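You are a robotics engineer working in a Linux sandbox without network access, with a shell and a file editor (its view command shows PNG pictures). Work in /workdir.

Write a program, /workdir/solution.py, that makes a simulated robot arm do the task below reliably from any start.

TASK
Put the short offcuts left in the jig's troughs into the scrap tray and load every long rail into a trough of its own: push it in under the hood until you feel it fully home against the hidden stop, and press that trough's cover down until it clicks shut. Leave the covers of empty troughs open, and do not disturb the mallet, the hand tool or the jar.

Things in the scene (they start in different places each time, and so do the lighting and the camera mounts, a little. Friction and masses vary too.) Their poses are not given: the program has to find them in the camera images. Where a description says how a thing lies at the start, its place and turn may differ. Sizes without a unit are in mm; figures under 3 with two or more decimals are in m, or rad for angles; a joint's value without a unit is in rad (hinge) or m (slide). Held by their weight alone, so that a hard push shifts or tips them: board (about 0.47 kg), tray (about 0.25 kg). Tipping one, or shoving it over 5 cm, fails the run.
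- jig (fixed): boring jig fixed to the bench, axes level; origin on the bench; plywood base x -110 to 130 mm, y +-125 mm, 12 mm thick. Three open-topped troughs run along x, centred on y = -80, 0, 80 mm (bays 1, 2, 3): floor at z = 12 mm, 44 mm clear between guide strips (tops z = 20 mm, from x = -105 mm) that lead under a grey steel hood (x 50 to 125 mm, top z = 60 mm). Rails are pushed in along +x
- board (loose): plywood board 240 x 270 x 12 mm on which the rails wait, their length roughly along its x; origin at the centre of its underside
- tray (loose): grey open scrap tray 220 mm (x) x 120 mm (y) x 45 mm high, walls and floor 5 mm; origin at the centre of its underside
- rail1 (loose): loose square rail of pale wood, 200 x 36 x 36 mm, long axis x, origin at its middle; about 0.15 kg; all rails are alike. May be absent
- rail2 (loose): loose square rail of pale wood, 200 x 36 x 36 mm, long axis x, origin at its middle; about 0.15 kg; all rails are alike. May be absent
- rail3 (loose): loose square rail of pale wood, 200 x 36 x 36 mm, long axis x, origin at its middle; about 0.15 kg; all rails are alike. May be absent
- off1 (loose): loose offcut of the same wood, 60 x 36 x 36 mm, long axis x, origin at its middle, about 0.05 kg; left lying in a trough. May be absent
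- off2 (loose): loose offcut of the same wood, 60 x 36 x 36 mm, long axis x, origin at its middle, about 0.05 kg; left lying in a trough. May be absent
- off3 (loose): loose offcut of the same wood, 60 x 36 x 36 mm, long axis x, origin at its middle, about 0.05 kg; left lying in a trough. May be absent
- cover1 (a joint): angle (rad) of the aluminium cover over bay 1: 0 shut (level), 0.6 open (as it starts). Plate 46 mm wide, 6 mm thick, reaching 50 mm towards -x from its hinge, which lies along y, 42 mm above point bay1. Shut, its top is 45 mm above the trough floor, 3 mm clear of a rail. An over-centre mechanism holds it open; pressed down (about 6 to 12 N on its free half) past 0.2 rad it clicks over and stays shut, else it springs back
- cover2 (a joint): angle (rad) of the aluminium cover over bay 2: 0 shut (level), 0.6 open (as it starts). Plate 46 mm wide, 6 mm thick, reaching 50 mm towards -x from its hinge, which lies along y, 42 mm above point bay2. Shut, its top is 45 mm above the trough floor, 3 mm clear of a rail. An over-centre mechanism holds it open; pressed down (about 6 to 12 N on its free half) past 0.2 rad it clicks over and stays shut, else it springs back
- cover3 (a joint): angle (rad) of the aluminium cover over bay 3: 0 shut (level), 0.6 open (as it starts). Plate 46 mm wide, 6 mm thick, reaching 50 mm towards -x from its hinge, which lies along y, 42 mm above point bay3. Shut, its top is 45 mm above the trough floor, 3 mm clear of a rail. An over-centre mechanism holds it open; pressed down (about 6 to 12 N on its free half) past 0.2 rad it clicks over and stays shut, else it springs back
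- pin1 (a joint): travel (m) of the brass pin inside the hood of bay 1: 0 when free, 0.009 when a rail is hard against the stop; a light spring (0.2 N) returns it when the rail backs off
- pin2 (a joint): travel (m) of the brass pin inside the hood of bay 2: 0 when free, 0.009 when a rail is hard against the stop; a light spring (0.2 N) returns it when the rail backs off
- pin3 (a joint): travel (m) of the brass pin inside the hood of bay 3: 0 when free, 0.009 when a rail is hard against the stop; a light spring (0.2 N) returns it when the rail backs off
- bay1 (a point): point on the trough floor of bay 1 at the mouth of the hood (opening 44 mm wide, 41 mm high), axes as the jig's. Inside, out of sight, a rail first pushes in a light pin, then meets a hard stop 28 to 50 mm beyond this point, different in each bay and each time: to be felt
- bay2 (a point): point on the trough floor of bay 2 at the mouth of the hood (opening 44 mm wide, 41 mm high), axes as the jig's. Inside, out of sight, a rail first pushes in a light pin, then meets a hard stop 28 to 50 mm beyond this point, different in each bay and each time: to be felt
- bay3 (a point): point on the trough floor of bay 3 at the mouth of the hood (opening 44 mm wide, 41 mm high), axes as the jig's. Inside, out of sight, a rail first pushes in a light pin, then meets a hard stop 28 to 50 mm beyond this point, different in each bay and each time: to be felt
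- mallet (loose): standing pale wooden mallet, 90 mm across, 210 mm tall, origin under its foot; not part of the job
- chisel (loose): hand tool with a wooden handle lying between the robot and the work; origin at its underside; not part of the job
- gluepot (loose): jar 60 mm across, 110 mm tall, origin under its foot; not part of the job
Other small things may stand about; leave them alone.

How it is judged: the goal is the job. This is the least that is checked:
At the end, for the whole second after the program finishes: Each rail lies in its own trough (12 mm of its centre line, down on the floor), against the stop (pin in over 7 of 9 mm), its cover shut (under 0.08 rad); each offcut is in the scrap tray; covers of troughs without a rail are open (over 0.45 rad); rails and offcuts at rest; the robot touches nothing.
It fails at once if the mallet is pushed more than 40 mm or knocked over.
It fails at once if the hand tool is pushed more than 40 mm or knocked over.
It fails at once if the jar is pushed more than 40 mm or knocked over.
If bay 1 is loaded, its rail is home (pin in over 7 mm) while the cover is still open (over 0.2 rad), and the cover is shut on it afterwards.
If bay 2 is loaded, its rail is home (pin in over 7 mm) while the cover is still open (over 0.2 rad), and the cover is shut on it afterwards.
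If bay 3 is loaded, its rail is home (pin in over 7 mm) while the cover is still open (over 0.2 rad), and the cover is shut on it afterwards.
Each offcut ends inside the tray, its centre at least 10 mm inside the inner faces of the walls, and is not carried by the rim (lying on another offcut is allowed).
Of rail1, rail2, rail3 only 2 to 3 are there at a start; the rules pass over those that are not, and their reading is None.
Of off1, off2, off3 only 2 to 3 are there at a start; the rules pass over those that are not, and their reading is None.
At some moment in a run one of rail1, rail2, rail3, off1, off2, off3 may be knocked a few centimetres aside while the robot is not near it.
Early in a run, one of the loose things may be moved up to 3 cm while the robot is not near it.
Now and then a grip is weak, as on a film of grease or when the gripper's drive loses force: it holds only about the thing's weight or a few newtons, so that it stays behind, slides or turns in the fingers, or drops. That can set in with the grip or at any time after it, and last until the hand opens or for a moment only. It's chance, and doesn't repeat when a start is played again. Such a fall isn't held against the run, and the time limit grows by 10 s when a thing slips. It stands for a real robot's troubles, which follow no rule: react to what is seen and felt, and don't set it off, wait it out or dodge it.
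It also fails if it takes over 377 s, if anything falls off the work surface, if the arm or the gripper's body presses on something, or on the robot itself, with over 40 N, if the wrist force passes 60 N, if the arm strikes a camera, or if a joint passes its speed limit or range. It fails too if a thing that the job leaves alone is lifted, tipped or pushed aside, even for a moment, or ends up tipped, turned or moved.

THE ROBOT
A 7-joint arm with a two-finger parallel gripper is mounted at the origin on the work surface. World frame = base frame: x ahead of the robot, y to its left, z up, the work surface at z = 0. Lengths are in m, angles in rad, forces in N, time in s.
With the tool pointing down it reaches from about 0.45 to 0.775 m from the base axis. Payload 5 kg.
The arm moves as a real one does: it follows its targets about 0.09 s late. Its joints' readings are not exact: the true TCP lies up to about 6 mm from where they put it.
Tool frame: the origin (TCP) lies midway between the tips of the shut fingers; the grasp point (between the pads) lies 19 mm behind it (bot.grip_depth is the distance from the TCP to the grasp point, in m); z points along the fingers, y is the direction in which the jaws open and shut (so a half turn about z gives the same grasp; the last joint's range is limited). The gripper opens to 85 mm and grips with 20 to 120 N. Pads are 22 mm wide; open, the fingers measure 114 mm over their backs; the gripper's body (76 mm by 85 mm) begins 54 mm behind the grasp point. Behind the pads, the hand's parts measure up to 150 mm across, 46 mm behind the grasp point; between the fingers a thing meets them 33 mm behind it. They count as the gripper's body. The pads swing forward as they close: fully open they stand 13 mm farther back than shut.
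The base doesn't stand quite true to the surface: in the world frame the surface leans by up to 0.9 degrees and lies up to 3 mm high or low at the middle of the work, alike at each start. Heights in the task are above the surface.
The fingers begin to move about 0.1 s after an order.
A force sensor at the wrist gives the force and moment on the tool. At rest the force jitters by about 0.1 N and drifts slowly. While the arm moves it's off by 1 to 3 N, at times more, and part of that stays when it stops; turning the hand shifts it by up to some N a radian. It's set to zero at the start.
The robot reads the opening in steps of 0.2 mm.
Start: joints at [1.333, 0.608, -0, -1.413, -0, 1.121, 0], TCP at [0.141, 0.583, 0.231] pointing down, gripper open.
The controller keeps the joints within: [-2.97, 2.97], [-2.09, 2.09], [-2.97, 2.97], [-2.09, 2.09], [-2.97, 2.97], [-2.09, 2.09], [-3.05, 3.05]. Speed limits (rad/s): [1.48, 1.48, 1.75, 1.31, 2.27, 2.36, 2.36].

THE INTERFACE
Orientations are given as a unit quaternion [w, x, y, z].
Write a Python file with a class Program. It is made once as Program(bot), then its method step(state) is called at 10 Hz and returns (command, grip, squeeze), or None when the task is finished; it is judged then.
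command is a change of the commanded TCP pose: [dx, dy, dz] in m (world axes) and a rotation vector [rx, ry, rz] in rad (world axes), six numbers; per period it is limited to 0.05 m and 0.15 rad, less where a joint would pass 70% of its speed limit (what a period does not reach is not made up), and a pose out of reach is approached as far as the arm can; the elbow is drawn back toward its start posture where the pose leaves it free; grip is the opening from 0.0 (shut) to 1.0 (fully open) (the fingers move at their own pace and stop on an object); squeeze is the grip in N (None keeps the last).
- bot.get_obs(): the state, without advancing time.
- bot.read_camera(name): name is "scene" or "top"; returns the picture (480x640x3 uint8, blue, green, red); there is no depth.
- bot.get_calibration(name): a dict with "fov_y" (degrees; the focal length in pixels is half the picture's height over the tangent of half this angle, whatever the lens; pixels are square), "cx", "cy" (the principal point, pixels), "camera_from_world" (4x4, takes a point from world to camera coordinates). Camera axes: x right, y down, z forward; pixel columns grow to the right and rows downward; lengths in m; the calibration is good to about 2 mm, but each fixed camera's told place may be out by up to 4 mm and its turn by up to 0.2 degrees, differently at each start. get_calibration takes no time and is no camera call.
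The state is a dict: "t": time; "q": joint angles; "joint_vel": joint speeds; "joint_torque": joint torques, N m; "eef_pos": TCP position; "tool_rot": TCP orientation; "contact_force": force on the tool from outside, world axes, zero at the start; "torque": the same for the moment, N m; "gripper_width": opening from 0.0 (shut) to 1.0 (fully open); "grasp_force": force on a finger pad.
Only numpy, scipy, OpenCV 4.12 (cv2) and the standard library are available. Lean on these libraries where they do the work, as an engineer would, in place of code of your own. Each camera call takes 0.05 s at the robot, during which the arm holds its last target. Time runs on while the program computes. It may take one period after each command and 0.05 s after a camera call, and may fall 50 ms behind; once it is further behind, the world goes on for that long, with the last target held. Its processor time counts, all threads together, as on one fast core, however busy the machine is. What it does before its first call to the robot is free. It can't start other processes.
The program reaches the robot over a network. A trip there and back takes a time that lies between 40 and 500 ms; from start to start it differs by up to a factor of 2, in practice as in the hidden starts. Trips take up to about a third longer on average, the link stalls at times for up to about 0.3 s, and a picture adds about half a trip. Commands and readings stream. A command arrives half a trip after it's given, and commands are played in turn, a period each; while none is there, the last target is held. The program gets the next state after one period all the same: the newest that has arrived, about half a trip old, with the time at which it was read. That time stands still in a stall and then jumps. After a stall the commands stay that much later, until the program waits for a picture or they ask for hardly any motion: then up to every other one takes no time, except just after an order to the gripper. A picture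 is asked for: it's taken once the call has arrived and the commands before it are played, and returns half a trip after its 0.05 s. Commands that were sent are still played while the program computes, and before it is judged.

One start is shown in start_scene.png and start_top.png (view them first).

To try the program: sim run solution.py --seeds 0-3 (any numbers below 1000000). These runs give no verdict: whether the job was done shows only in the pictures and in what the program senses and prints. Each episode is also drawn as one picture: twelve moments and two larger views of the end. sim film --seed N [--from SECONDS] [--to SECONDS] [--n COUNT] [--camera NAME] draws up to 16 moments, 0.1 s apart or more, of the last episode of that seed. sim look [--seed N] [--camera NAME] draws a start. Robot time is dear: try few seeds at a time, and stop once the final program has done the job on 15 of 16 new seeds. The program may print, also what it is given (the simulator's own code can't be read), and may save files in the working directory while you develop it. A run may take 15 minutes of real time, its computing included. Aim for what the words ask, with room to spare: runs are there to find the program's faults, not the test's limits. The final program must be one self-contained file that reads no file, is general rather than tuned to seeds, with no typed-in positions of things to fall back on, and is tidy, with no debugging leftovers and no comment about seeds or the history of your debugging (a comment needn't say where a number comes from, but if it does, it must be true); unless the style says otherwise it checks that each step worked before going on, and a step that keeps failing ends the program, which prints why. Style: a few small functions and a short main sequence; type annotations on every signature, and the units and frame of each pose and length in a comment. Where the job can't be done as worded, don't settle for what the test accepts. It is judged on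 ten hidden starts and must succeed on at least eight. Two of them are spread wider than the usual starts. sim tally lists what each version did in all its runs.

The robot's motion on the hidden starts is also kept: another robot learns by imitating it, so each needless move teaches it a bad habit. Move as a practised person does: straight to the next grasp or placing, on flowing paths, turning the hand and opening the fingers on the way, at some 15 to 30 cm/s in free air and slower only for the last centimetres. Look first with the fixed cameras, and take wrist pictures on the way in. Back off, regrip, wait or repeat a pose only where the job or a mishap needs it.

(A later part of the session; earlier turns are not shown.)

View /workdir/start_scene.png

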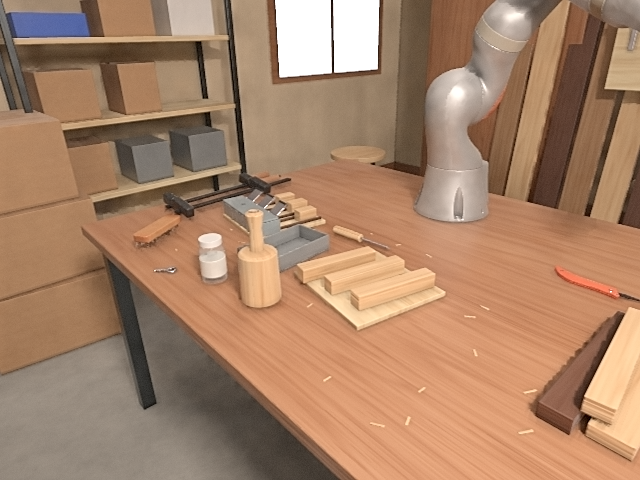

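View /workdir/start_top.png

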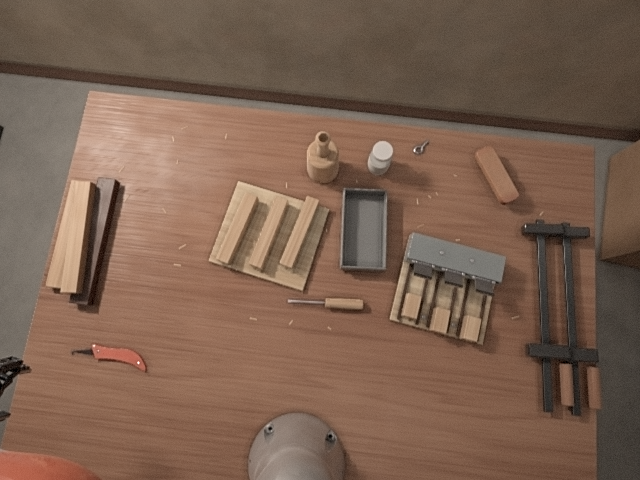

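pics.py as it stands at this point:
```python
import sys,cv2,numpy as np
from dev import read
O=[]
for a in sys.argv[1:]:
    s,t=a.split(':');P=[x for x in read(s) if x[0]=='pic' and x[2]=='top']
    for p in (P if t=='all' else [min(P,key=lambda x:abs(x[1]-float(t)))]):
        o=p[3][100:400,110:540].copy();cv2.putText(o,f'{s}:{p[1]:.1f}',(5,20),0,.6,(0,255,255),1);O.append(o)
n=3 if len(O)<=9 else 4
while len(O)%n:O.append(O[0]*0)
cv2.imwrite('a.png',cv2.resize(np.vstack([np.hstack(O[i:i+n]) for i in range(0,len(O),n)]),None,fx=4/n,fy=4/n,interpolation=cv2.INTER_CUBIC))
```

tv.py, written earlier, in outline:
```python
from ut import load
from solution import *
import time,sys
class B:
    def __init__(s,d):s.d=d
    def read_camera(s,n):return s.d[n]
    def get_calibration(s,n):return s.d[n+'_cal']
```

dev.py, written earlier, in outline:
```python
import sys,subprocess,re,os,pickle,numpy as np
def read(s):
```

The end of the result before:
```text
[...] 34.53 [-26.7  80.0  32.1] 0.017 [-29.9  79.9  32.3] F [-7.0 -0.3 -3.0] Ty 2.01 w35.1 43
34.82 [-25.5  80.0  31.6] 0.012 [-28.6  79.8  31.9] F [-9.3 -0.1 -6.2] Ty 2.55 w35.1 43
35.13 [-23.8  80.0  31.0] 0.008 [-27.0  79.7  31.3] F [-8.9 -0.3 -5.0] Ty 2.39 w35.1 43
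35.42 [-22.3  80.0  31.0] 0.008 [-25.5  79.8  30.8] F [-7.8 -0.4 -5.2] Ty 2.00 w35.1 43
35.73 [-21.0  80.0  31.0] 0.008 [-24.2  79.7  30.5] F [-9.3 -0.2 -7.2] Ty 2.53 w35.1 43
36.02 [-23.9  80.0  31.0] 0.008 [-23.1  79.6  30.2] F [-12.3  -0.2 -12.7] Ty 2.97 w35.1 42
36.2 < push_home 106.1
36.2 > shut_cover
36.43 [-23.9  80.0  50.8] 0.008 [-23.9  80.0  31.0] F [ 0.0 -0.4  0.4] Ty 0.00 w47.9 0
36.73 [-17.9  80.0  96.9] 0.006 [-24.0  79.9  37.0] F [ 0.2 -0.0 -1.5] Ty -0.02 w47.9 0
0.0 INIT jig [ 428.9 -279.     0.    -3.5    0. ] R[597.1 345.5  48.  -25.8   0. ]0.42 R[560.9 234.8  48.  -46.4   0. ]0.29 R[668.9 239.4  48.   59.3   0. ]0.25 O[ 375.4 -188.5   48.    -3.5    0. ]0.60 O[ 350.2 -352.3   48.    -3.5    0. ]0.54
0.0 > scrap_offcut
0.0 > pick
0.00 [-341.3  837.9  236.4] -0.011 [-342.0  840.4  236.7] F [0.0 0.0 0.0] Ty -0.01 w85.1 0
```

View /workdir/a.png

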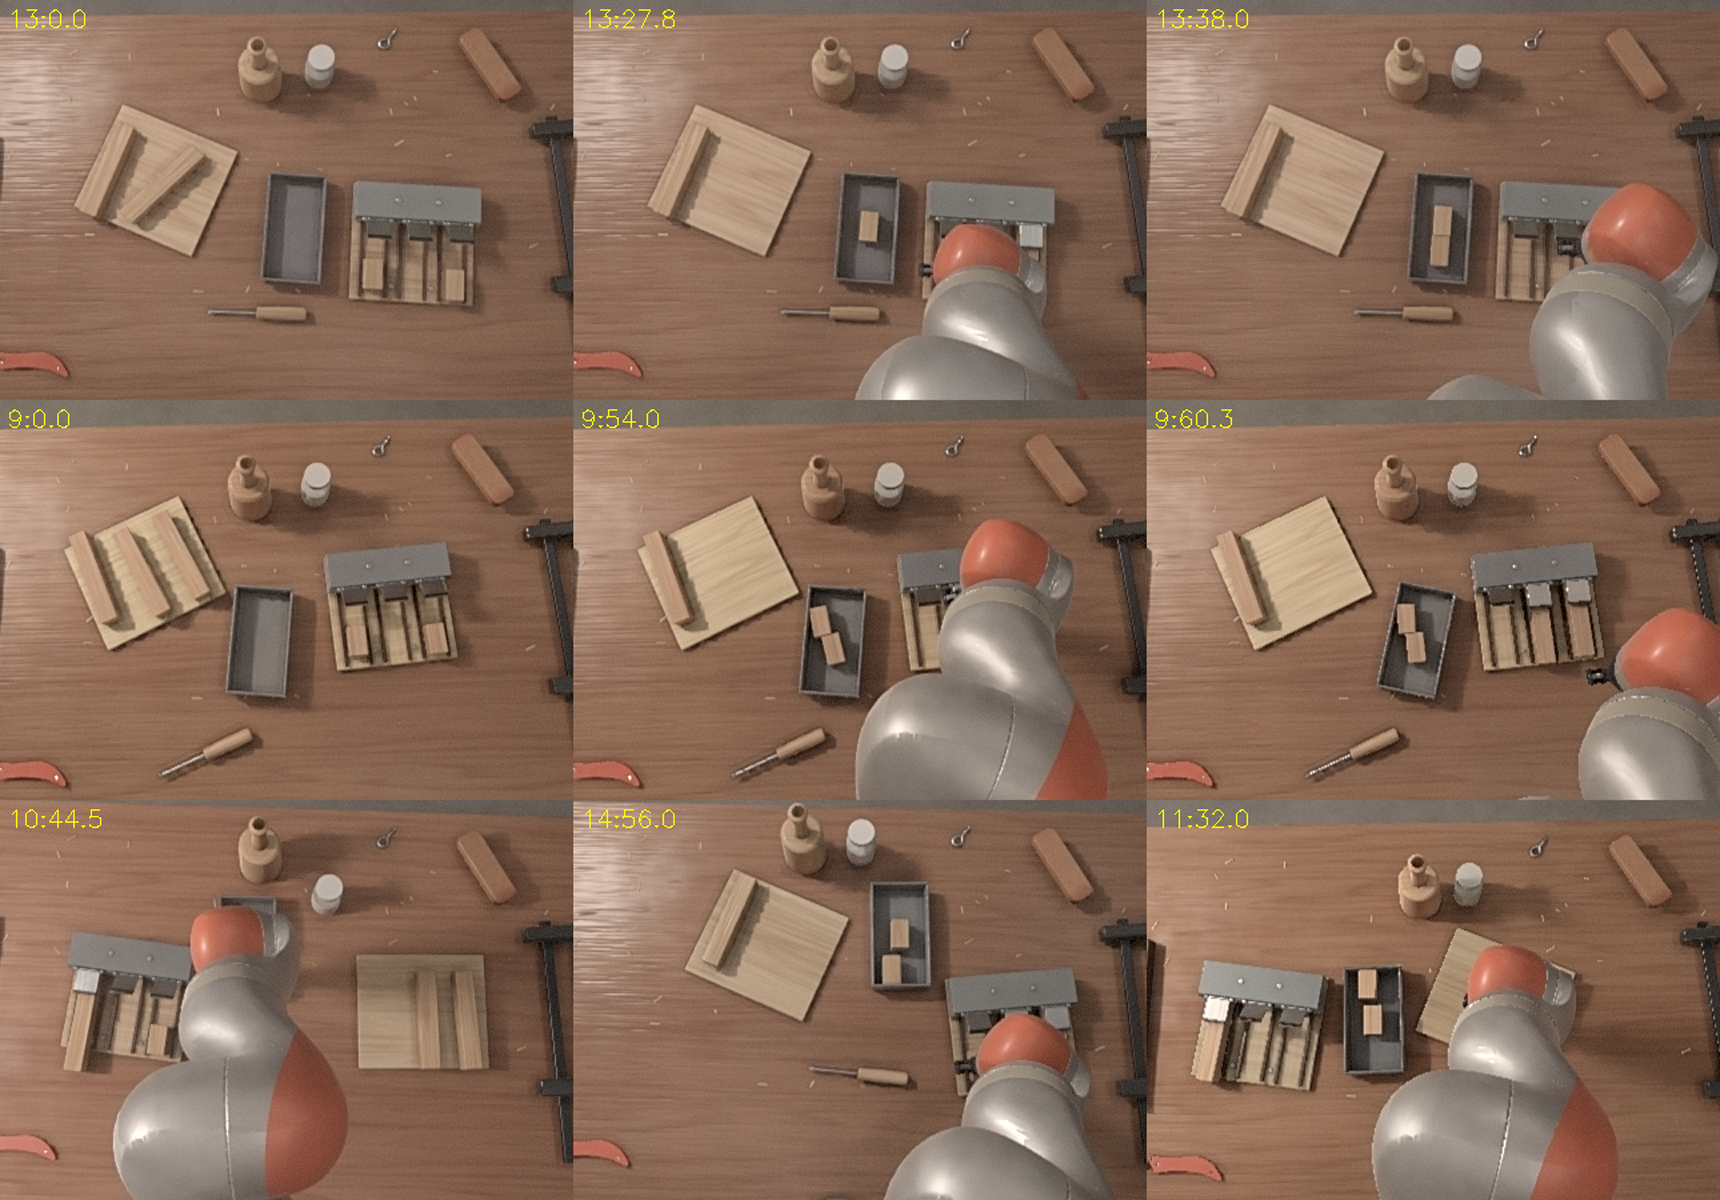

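```bash
cd /workdir; sim film --seed 10 --from 20 --to 45 --n 16 --camera scene; python3 dev.py rows 10 19 20.7;  python3 dev.py rows 10 82.3 84.2; python3 dev.py rows 10 48 56.2 | awk 'NR%5==0'; python3 pics.py 10:16.3 10:19.5 10:26.6 10:41 10:44.5 10:60; ls -t pics | head -1 | xargs -I{} cp pics/{} b.png
```

View /workdir/b.png

View /workdir/a.png

```text
picture: /workdir/pics/part_0_10.png
19.10 [  22.9 -519.1   28.4] 0.000 [  22.9 -519.1   56.5] F [-0.5  0.4 -0.6] Ty -0.03 w67.9 0
19.20 [  22.9 -519.1   24.9] 0.000 [  22.9 -519.0   46.3] F [-0.4  0.3 -0.9] Ty -0.01 w67.9 0
19.28 [  22.9 -519.1   23.4] 0.000 [  22.9 -519.0   39.7] F [-0.3  0.4  0.2] Ty -0.01 w67.9 0
19.41 [  22.9 -519.1   23.0] 0.000 [  22.9 -519.0   31.7] F [-0.1 -0.1  0.0] Ty -0.01 w67.9 0
19.50 [  22.9 -519.1   25.4] 0.000 [  22.9 -519.0   27.4] F [ 0.4 -0.2 -0.0] Ty 0.01 w67.9 0
19.58 [  22.9 -519.1   27.4] 0.000 [  22.9 -519.0   24.9] F [ 0.2  0.2 -0.4] Ty -0.01 w67.9 0
19.71 [  22.9 -519.1   29.0] 0.000 [  22.9 -519.0   23.3] F [-0.1  0.3 -0.1] Ty -0.01 w67.9 0
19.79 [  22.9 -519.1   29.0] 0.000 [  22.8 -519.0   23.8] F [-0.3 -0.1 -0.3] Ty -0.03 w67.9 0
19.9 look ---OO 
19.90 [  22.9 -519.1   29.0] 0.000 [  22.9 -519.0   26.0] F [ 0.1  0.0 -0.2] Ty -0.01 w59.8 0
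20.3 < pick [-0.1 -0.1  0. ]
20.3 > insert_rail
20.29 [  22.9 -519.1   30.8] 0.000 [  23.0 -519.1   29.1] F [ 0.3 -0.5  2.8] Ty -0.06 w37.5 18
20.44 [  22.9 -519.1   37.1] 0.000 [  23.0 -519.1   29.1] F [ 0.3 -0.3  3.0] Ty -0.06 w37.5 18
20.53 [  22.9 -519.1   48.8] 0.000 [  23.1 -519.2   29.2] F [ 0.4 -0.3  3.8] Ty -0.02 w36.7 37
20.63 [  22.9 -519.1   65.0] 0.000 [  22.9 -519.0   30.3] F [ 0.1 -0.1 -2.8] Ty 0.04 w36.7 38
82.33 [  28.1 -698.5   24.7] 0.000 [  28.1 -698.5   44.7] F [-0.2  0.0  0.2] Ty 0.01 w67.9 0
82.41 [  28.1 -698.5   23.3] 0.000 [  28.1 -698.5   38.9] F [ 0.3  0.3 -0.5] Ty -0.02 w67.9 0
82.53 [  28.1 -698.5   23.0] 0.000 [  28.1 -698.5   31.1] F [-0.2  0.1  0.4] Ty -0.01 w67.9 0
82.62 [  28.1 -698.5   25.4] 0.000 [  28.1 -698.5   27.3] F [ 0.1  0.1 -0.2] Ty -0.01 w67.9 0
82.71 [  28.1 -698.5   27.4] 0.000 [  28.1 -698.5   24.6] F [ 0.1  0.2 -0.2] Ty 0.00 w67.9 0
82.81 [  28.1 -698.5   29.0] 0.000 [  28.1 -698.5   23.3] F [-0.1  0.1 -0.1] Ty 0.00 w67.9 0
82.88 [  28.1 -698.5   29.0] 0.000 [  28.0 -698.4   23.3] F [ 0.1  0.2 -0.6] Ty 0.00 w67.9 0
83.0 look - 
83.01 [  28.1 -698.5   29.0] 0.000 [  28.1 -698.5   25.7] F [ 0.0  0.5 -0.4] Ty 0.00 w60.4 0
83.5 < pick [ 0.1  0.1 -0.2]
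83.5 > insert_rail
83.47 [  28.1 -698.5   30.8] 0.000 [  28.2 -698.6   29.1] F [-0.7  0.8  1.1] Ty 0.06 w35.3 26
83.58 [  28.1 -698.5   37.1] 0.000 [  28.1 -698.5   29.0] F [0.0 0.0 1.5] Ty 0.01 w35.3 26
83.67 [  28.1 -698.5   48.8] 0.000 [  28.1 -698.5   29.1] F [ 0.3  0.1 -1.6] Ty -0.02 w35.3 27
83.78 [  28.1 -698.5   65.0] 0.000 [  28.0 -698.4   30.7] F [ 0.1  0.1 -2.6] Ty 0.00 w35.3 27
83.88 [  28.1 -698.5   83.0] 0.000 [  28.0 -698.4   36.3] F [-0.2 -0.1 -2.9] Ty -0.01 w35.3 27
83.97 [  27.8 -697.5  100.3] 0.000 [  28.0 -698.4   45.8] F [ 0.0 -0.4 -2.4] Ty 0.02 w34.9 46
84.07 [  26.4 -692.1  114.9] 0.002 [  28.0 -698.5   60.7] F [ 0.1 -0.0 -2.0] Ty 0.04 w34.9 46
84.17 [  23.0 -679.5  124.7] 0.005 [  28.1 -698.5   78.1] F [ 1.1  0.4 -1.0] Ty 0.02 w34.9 46
48.7 > push_home
49.08 [-79.1  80.0  29.0] 0.000 [-82.3  80.1  29.1] F [-2.5  0.2  5.5] Ty 0.44 w35.1 41
49.58 [-74.9  80.0  29.0] 0.000 [-78.1  80.1  29.1] F [-2.1 -0.0  5.9] Ty 0.47 w35.1 41
50.05 [-71.0  80.0  29.0] 0.000 [-74.2  80.1  29.1] F [-2.1  0.4  5.9] Ty 0.48 w35.1 41
50.57 [-66.6  80.0  29.0] 0.000 [-69.8  80.1  29.2] F [-2.5  0.6  6.5] Ty 0.50 w35.1 41
51.08 [-62.4  80.0  29.0] 0.000 [-65.5  80.1  29.2] F [-2.6 -0.0  6.4] Ty 0.51 w35.1 41
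51.58 [-59.6  80.0  29.0] 0.000 [-62.8  80.2  29.2] F [-2.5 -0.1  6.6] Ty 0.52 w35.1 41
52.09 [-55.9  80.0  29.0] 0.000 [-59.0  80.2  29.2] F [-2.1  0.1  7.2] Ty 0.56 w35.1 41
52.59 [-52.2  80.0  29.0] 0.000 [-55.4  80.2  29.2] F [-2.6 -0.1  7.6] Ty 0.57 w35.1 41
53.09 [-48.6  80.0  29.0] 0.000 [-51.8  80.2  29.2] F [-2.7 -0.1  7.7] Ty 0.60 w35.1 41
53.58 [-45.3  80.0  29.3] 0.002 [-48.5  80.2  29.2] F [-3.2  0.3  8.1] Ty 0.60 w35.1 41
54.04 [-42.0  80.0  29.3] 0.002 [-45.1  80.0  29.3] F [-0.7  0.1  0.2] Ty 0.04 w35.1 40
54.58 [-38.1  80.0  29.3] 0.002 [-41.3  80.0  29.3] F [-0.9 -0.2  1.2] Ty 0.09 w35.1 40
55.08 [-34.5  80.0  29.3] 0.002 [-37.7  80.0  29.3] F [-1.3 -0.1  1.3] Ty 0.12 w35.1 40
55.55 [-31.3  80.0  29.3] 0.002 [-34.5  80.0  29.3] F [-8.3 -0.8  6.6] Ty 1.62 w35.1 41
56.1 < push_home 95.7
56.18 [-34.3  80.0  37.4] 0.002 [-34.4  80.1  29.3] F [ 0.0 -0.2  0.6] Ty 0.01 w41.0 0
```

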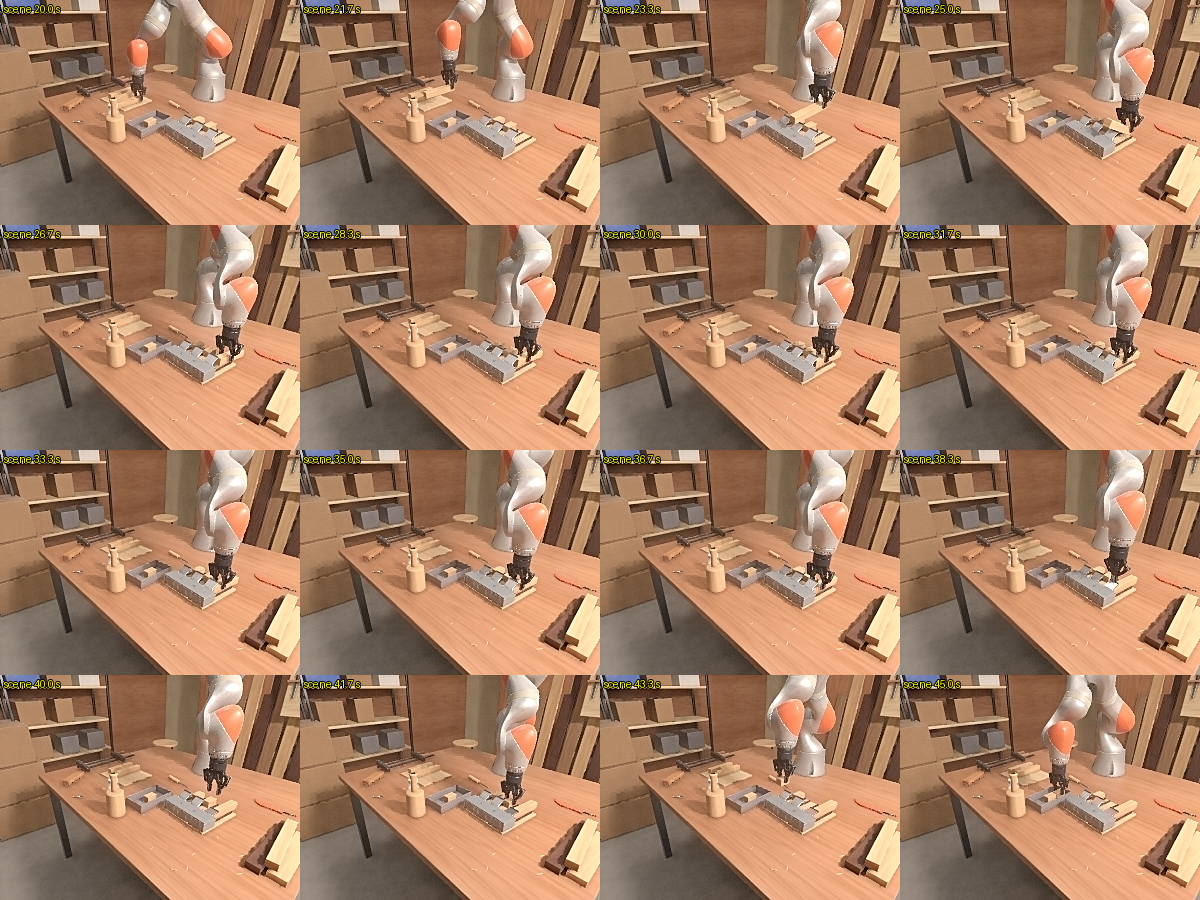

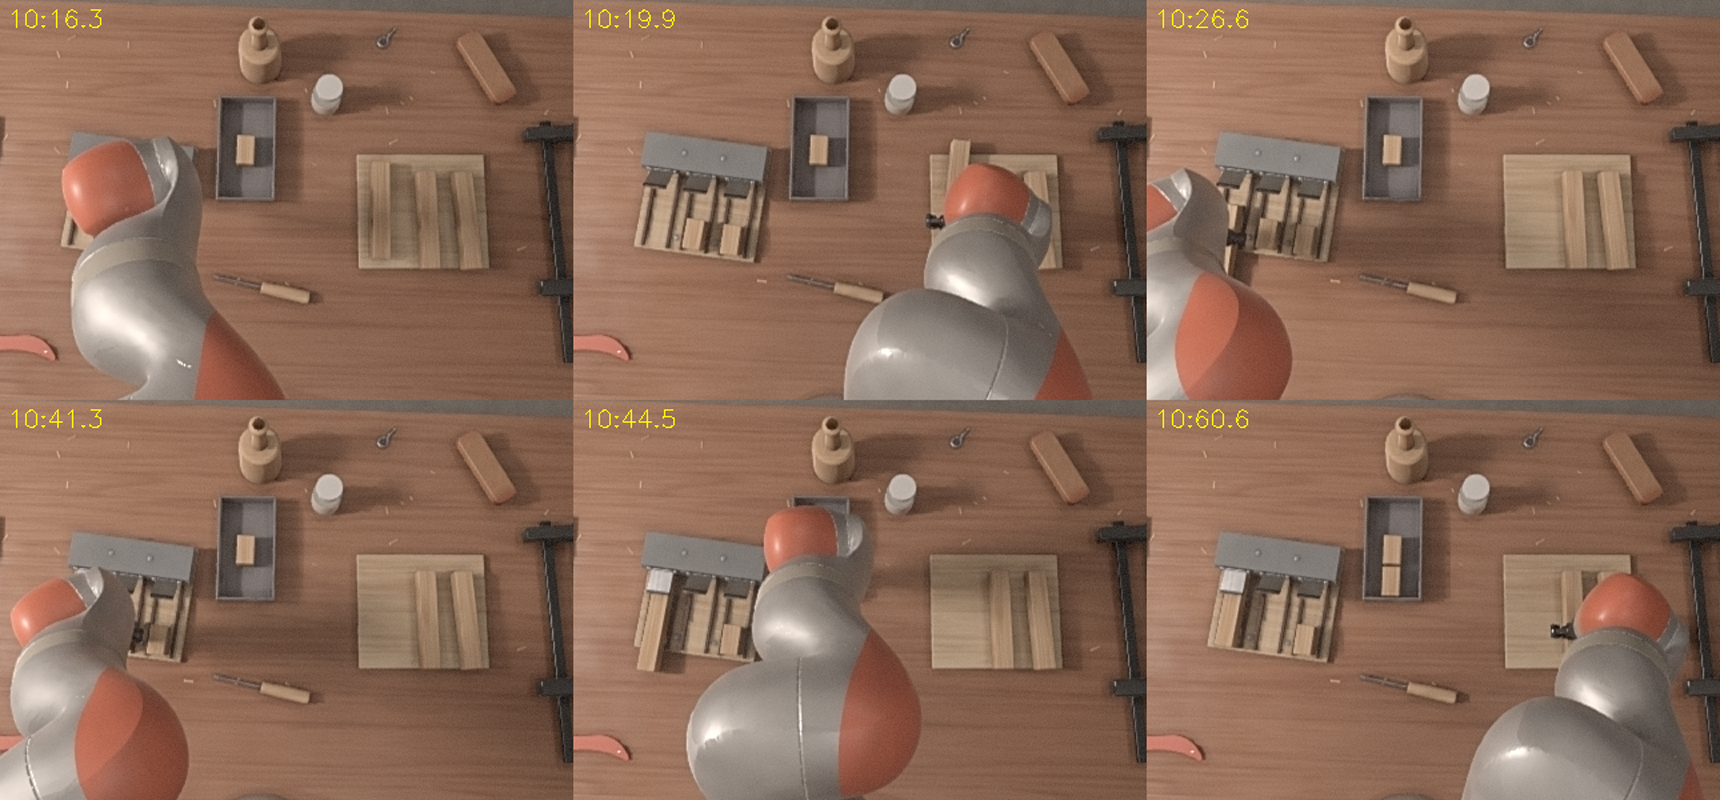

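```bash
cd /workdir; python3 - <<'E'
from tv import *
from dev import read
for s in (0,1,4,5,6,2,3,7,8,9,10,11,12,14):
    L=read(s);R=np.array([x[1] for x in L if x[0]=='row']);E=[x[1].split() for x in L if x[0]=='ev']
    print(s,[ (float(e[0]),[f'{r[15]*1e3:.1f}/{r[16]:.0f}' for r in R[R[:,0]>float(e[0])-.06][[0,1,15]]]) for e in E if e[1:3]==['>','insert_rail']])
def square(view,size,pose):
    c=view.plan(view.colour,pose,np.divide(size[:2],2)+.005,.002)
    z=(cv2.Scharr(c,-1,1,0)+1j*cv2.Scharr(c,-1,0,1))[1:-1,1:-1]
    return pose+[0,0,0,np.angle((z**4/(abs(z)**2+1e-9)).sum())/4,0]
for i in range(24):
    d=load(i);S=Scene(B(d));top=View(B(d),'top');sc=View(B(d),'scene');o=''
    for p in S.todo:
        if p.size==RAIL:
            q=square(top,RAIL,square(top,RAIL,p.pose));r=refine(top,p.pose,[((0,0,0),RAIL)],.08)
            F=find_faces(sc,RAIL,q,.08,.1)
            near=[(s,f) for s,f in F if apart(f,q)<.022];oth=[s for s,f in F if all(apart(f,k.pose)>.022 for k in S.todo)]
            o+=f' | sq{(q-p.pose)[3]*57:+.1f} rf{(r-p.pose)[3]*57:+.1f} dy{local(p.pose,r)[1]*1e3:+.0f} sc '+(f'{near[0][0]:.2f} {(near[0][1]-q)[:2]*1e3//1}' if near else '--')+f' f{max(oth,default=0):.2f}'
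        else:o+=f' O{(square(top,OFFCUT,square(top,OFFCUT,p.pose+[0,0,0,.25,0]))-p.pose)[3]*57:+.0f}'
    print(i,'L' if S.board[1]>0 else 'R',o)
E
```

```text
0 [(11.9, ['35.1/39', '35.1/40', '35.1/40']), (40.3, ['35.7/38', '35.5/39', '35.5/39']), (65.1, ['35.1/39', '35.1/39', '35.1/40'])]
1 [(12.0, ['35.1/42', '35.1/41', '35.1/41']), (32.6, ['35.1/41', '35.1/41', '35.1/41'])]
4 [(12.9, ['35.1/39', '35.1/40', '0.0/0']), (18.9, ['35.3/38', '35.3/38', '35.3/40']), (41.8, ['35.3/39', '35.3/39', '35.1/40']), (60.2, ['35.1/39', '35.1/39', '35.1/40'])]
5 [(13.2, ['35.3/39', '35.3/39', '35.3/39']), (36.4, ['35.1/41', '35.1/41', '0.0/0']), (43.5, ['35.1/42', '35.1/42', '35.1/41'])]
6 [(12.1, ['35.3/35', '35.1/40', '35.1/40']), (35.6, ['35.3/33', '35.1/40', '34.9/44']), (75.0, ['35.3/39', '35.3/39', '35.1/40'])]
2 [(12.3, ['35.5/20', '35.5/20', '35.1/40']), (35.7, ['35.5/21', '35.5/21', '35.1/40'])]
3 [(13.9, ['35.5/20', '35.5/20', '35.1/40']), (36.0, ['35.5/21', '35.5/21', '35.1/40']), (52.6, ['35.7/20', '35.7/20', '35.1/40'])]
7 [(15.2, ['35.7/21', '35.7/20', '35.1/40']), (36.5, ['35.5/20', '35.5/20', '35.1/40']), (60.0, ['36.3/19', '36.3/19', '35.7/39'])]
8 [(13.8, ['35.9/19', '35.9/19', '35.3/39']), (35.5, ['35.5/20', '35.5/20', '35.1/40']), (51.3, ['35.5/21', '35.5/21', '35.1/40'])]
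9 [(14.0, ['35.5/20', '35.5/20', '35.1/40']), (35.7, ['35.5/22', '35.5/14', '0.0/0']), (42.8, ['35.5/20', '35.5/20', '35.1/40']), (65.2, ['35.5/22', '35.5/22', '35.1/40'])]
10 [(13.2, ['35.5/21', '35.7/11', '0.0/0']), (20.3, ['37.5/18', '37.5/18', '36.7/38']), (61.0, ['35.7/20', '35.7/20', '35.1/40']), (83.5, ['35.3/26', '35.3/26', '34.9/46'])]
11 [(11.9, ['35.5/20', '35.5/20', '35.1/40']), (32.3, ['35.7/20', '35.7/20', '35.1/40']), (49.6, ['35.5/20', '35.5/20', '35.1/40'])]
12 [(14.9, ['35.7/20', '35.7/20', '35.3/40']), (37.3, ['35.5/21', '35.5/21', '35.1/40']), (61.4, ['35.5/22', '35.5/22', '35.1/40'])]
14 [(14.5, ['35.5/21', '35.5/21', '35.1/40']), (37.1, ['35.5/21', '35.7/12', '34.9/47']), (64.1, ['35.5/21', '35.5/21', '35.1/41'])]
0 R  | sq+1.1 rf+1.4 dy+1 sc 0.48 [-13. -10.] f0.32 | sq+0.4 rf+0.6 dy-1 sc 0.45 [-13.  -9.] f0.28 | sq-0.6 rf-2.5 dy+2 sc 0.42 [ -9. -11.] f0.31 O+1 O+0 O-0
1 L  | sq+1.7 rf+1.7 dy-1 sc 0.63 [10. -2.] f0.00 | sq+0.8 rf-0.2 dy+0 sc 0.65 [ 6. -1.] f0.00 O+0 O+1
2 R  | sq-0.2 rf-0.9 dy+2 sc 0.10 [ 3. 17.] f0.00 | sq-0.0 rf+0.0 dy-3 sc 0.04 [-5. 12.] f0.04 O+2 O+2
3 L  | sq-0.4 rf-0.2 dy+2 sc 0.74 [1. 6.] f-0.01 | sq-0.8 rf-1.1 dy-1 sc 0.64 [2. 6.] f0.00 | sq+1.2 rf-0.9 dy-2 sc 0.75 [2. 3.] f0.26 O-1 O-1
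4 R  | sq+0.9 rf+0.2 dy+1 sc 0.33 [ 1. -4.] f0.20 | sq+0.4 rf+0.6 dy-1 sc 0.24 [ 1. -5.] f0.19 | sq-0.9 rf-1.1 dy-3 sc 0.05 [ -8. -10.] f0.15 O-2 O-1
5 L  | sq+2.3 rf+2.1 dy-2 sc 0.52 [ 3. -3.] f0.01 | sq+2.2 rf+3.1 dy-0 sc 0.46 [1. 2.] f0.42 O-0 O-1
6 R  | sq+0.0 rf-0.8 dy-2 sc -- f0.00 | sq+1.1 rf+1.5 dy-0 sc 0.32 [ 5. -3.] f0.15 | sq-0.1 rf+0.0 dy+1 sc 0.31 [ 2. -1.] f0.17 O-1 O-1 O+1
7 L  | sq-0.7 rf+0.0 dy+2 sc 0.65 [-4.  5.] f0.14 | sq-0.3 rf-0.3 dy-1 sc 0.70 [-3. -2.] f0.02 | sq+0.5 rf+0.5 dy-3 sc 0.67 [0. 0.] f0.00 O-0 O-2 O-2
8 R  | sq+0.9 rf+0.9 dy-0 sc 0.48 [5. 4.] f0.29 | sq+0.4 rf+0.8 dy-2 sc 0.47 [2. 0.] f0.32 | sq-1.6 rf-1.4 dy-5 sc 0.34 [ 3. -3.] f0.30 O-0 O+0
9 L  | sq+1.6 rf+1.5 dy-0 sc 0.59 [-5.  4.] f0.00 | sq-0.1 rf-0.6 dy-1 sc 0.62 [-2.  2.] f0.16 | sq-0.8 rf-1.4 dy+0 sc 0.50 [-7.  6.] f0.02 O+2 O-2
10 R  | sq-3.3 rf-2.9 dy-4 sc 0.38 [5. 6.] f0.21 | sq+0.0 rf+0.0 dy-4 sc 0.31 [2. 3.] f0.22 | sq-0.1 rf-0.2 dy-2 sc 0.36 [6. 5.] f0.33 O+2 O+0 O+0
11 R  | sq-0.8 rf-0.8 dy+1 sc 0.11 [-12.   3.] f0.19 | sq+0.3 rf+0.2 dy+0 sc 0.39 [6. 0.] f0.13 | sq-1.1 rf+0.0 dy-1 sc 0.19 [10. 12.] f0.17 O-1 O+1
12 L  | sq-0.5 rf+2.5 dy+4 sc 0.65 [5. 3.] f-0.09 | sq+3.6 rf+3.2 dy+0 sc 0.51 [5. 1.] f0.00 | sq+2.6 rf+3.2 dy+0 sc 0.53 [2. 3.] f-0.01 O-1 O-0 O-0
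13 L  | sq+4.3 rf-0.9 dy+7 sc 0.58 [-6.  2.] f0.39 | sq+0.2 rf-0.6 dy-2 sc 0.46 [-3.  2.] f0.43 | sq+1.1 rf-3.0 dy+4 sc -- f0.39 O+1 O-1
14 L  | sq+0.7 rf+2.3 dy+1 sc 0.53 [3. 1.] f0.34 | sq-0.3 rf+0.0 dy+0 sc 0.58 [4. 4.] f0.46 | sq+1.8 rf+2.3 dy+0 sc 0.48 [7. 3.] f0.34 O-2 O-1 O+0
15 R  | sq+1.7 rf+1.7 dy+1 sc -- f0.16 | sq-1.6 rf-1.7 dy-0 sc 0.44 [ 4. 11.] f0.11 | sq-0.2 rf+0.2 dy-2 sc 0.35 [3. 8.] f0.16 O-2 O+1
16 L  | sq+0.4 rf-0.1 dy+0 sc 0.57 [11. 10.] f0.00 | sq-0.2 rf-0.2 dy-4 sc 0.65 [10. 10.] f0.00 O-0 O+0 O+0
17 R  | sq+0.6 rf+0.0 dy-2 sc 0.59 [ 9. -2.] f0.26 | sq-0.6 rf-1.4 dy-2 sc 0.47 [ 9. -3.] f0.23 | sq+0.9 rf-0.2 dy+2 sc 0.43 [13. -2.] f0.17 O-0 O+0 O+1
18 L  | sq-1.5 rf-1.7 dy-1 sc 0.65 [5. 4.] f0.00 | sq-0.8 rf-0.6 dy-4 sc 0.55 [7. 5.] f0.00 | sq+1.2 rf+0.9 dy+3 sc 0.53 [ 7. 11.] f0.05 O-2 O-0 O-2
19 L  | sq-0.3 rf-0.8 dy-0 sc 0.59 [-6. -2.] f-0.13 | sq+2.4 rf+0.6 dy+1 sc 0.56 [-5. -5.] f0.12 | sq+0.6 rf+1.6 dy+4 sc 0.54 [-10.  -1.] f0.09 O-1 O-1
20 L  | sq+0.8 rf+1.9 dy+2 sc 0.61 [-3. -1.] f0.00 | sq-1.6 rf-1.7 dy+3 sc 0.68 [-1.  2.] f0.00 | sq-0.8 rf-0.2 dy-0 sc 0.72 [-2.  2.] f0.00 O-2 O-0 O-6
21 R  | sq-0.4 rf-0.1 dy-3 sc 0.03 [-3.  0.] f0.01 | sq+2.3 rf+1.1 dy-0 sc 0.38 [-5. -6.] f0.15 | sq+1.1 rf+0.9 dy+1 sc 0.39 [-4. -3.] f0.03 O+1 O-2 O-0
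22 L  | sq+0.0 rf+2.6 dy+2 sc 0.55 [-2.  2.] f0.00 | sq+0.7 rf+1.7 dy-3 sc 0.45 [-5.  8.] f0.00 O-0 O-0
23 R  | sq+1.2 rf+0.6 dy-1 sc 0.52 [-3.  6.] f0.32 | sq-0.0 rf-0.8 dy+2 sc 0.58 [-5.  9.] f0.24 | sq+0.1 rf-1.1 dy+1 sc 0.60 [-2.  9.] f0.31 O+2 O+2 O+1
```

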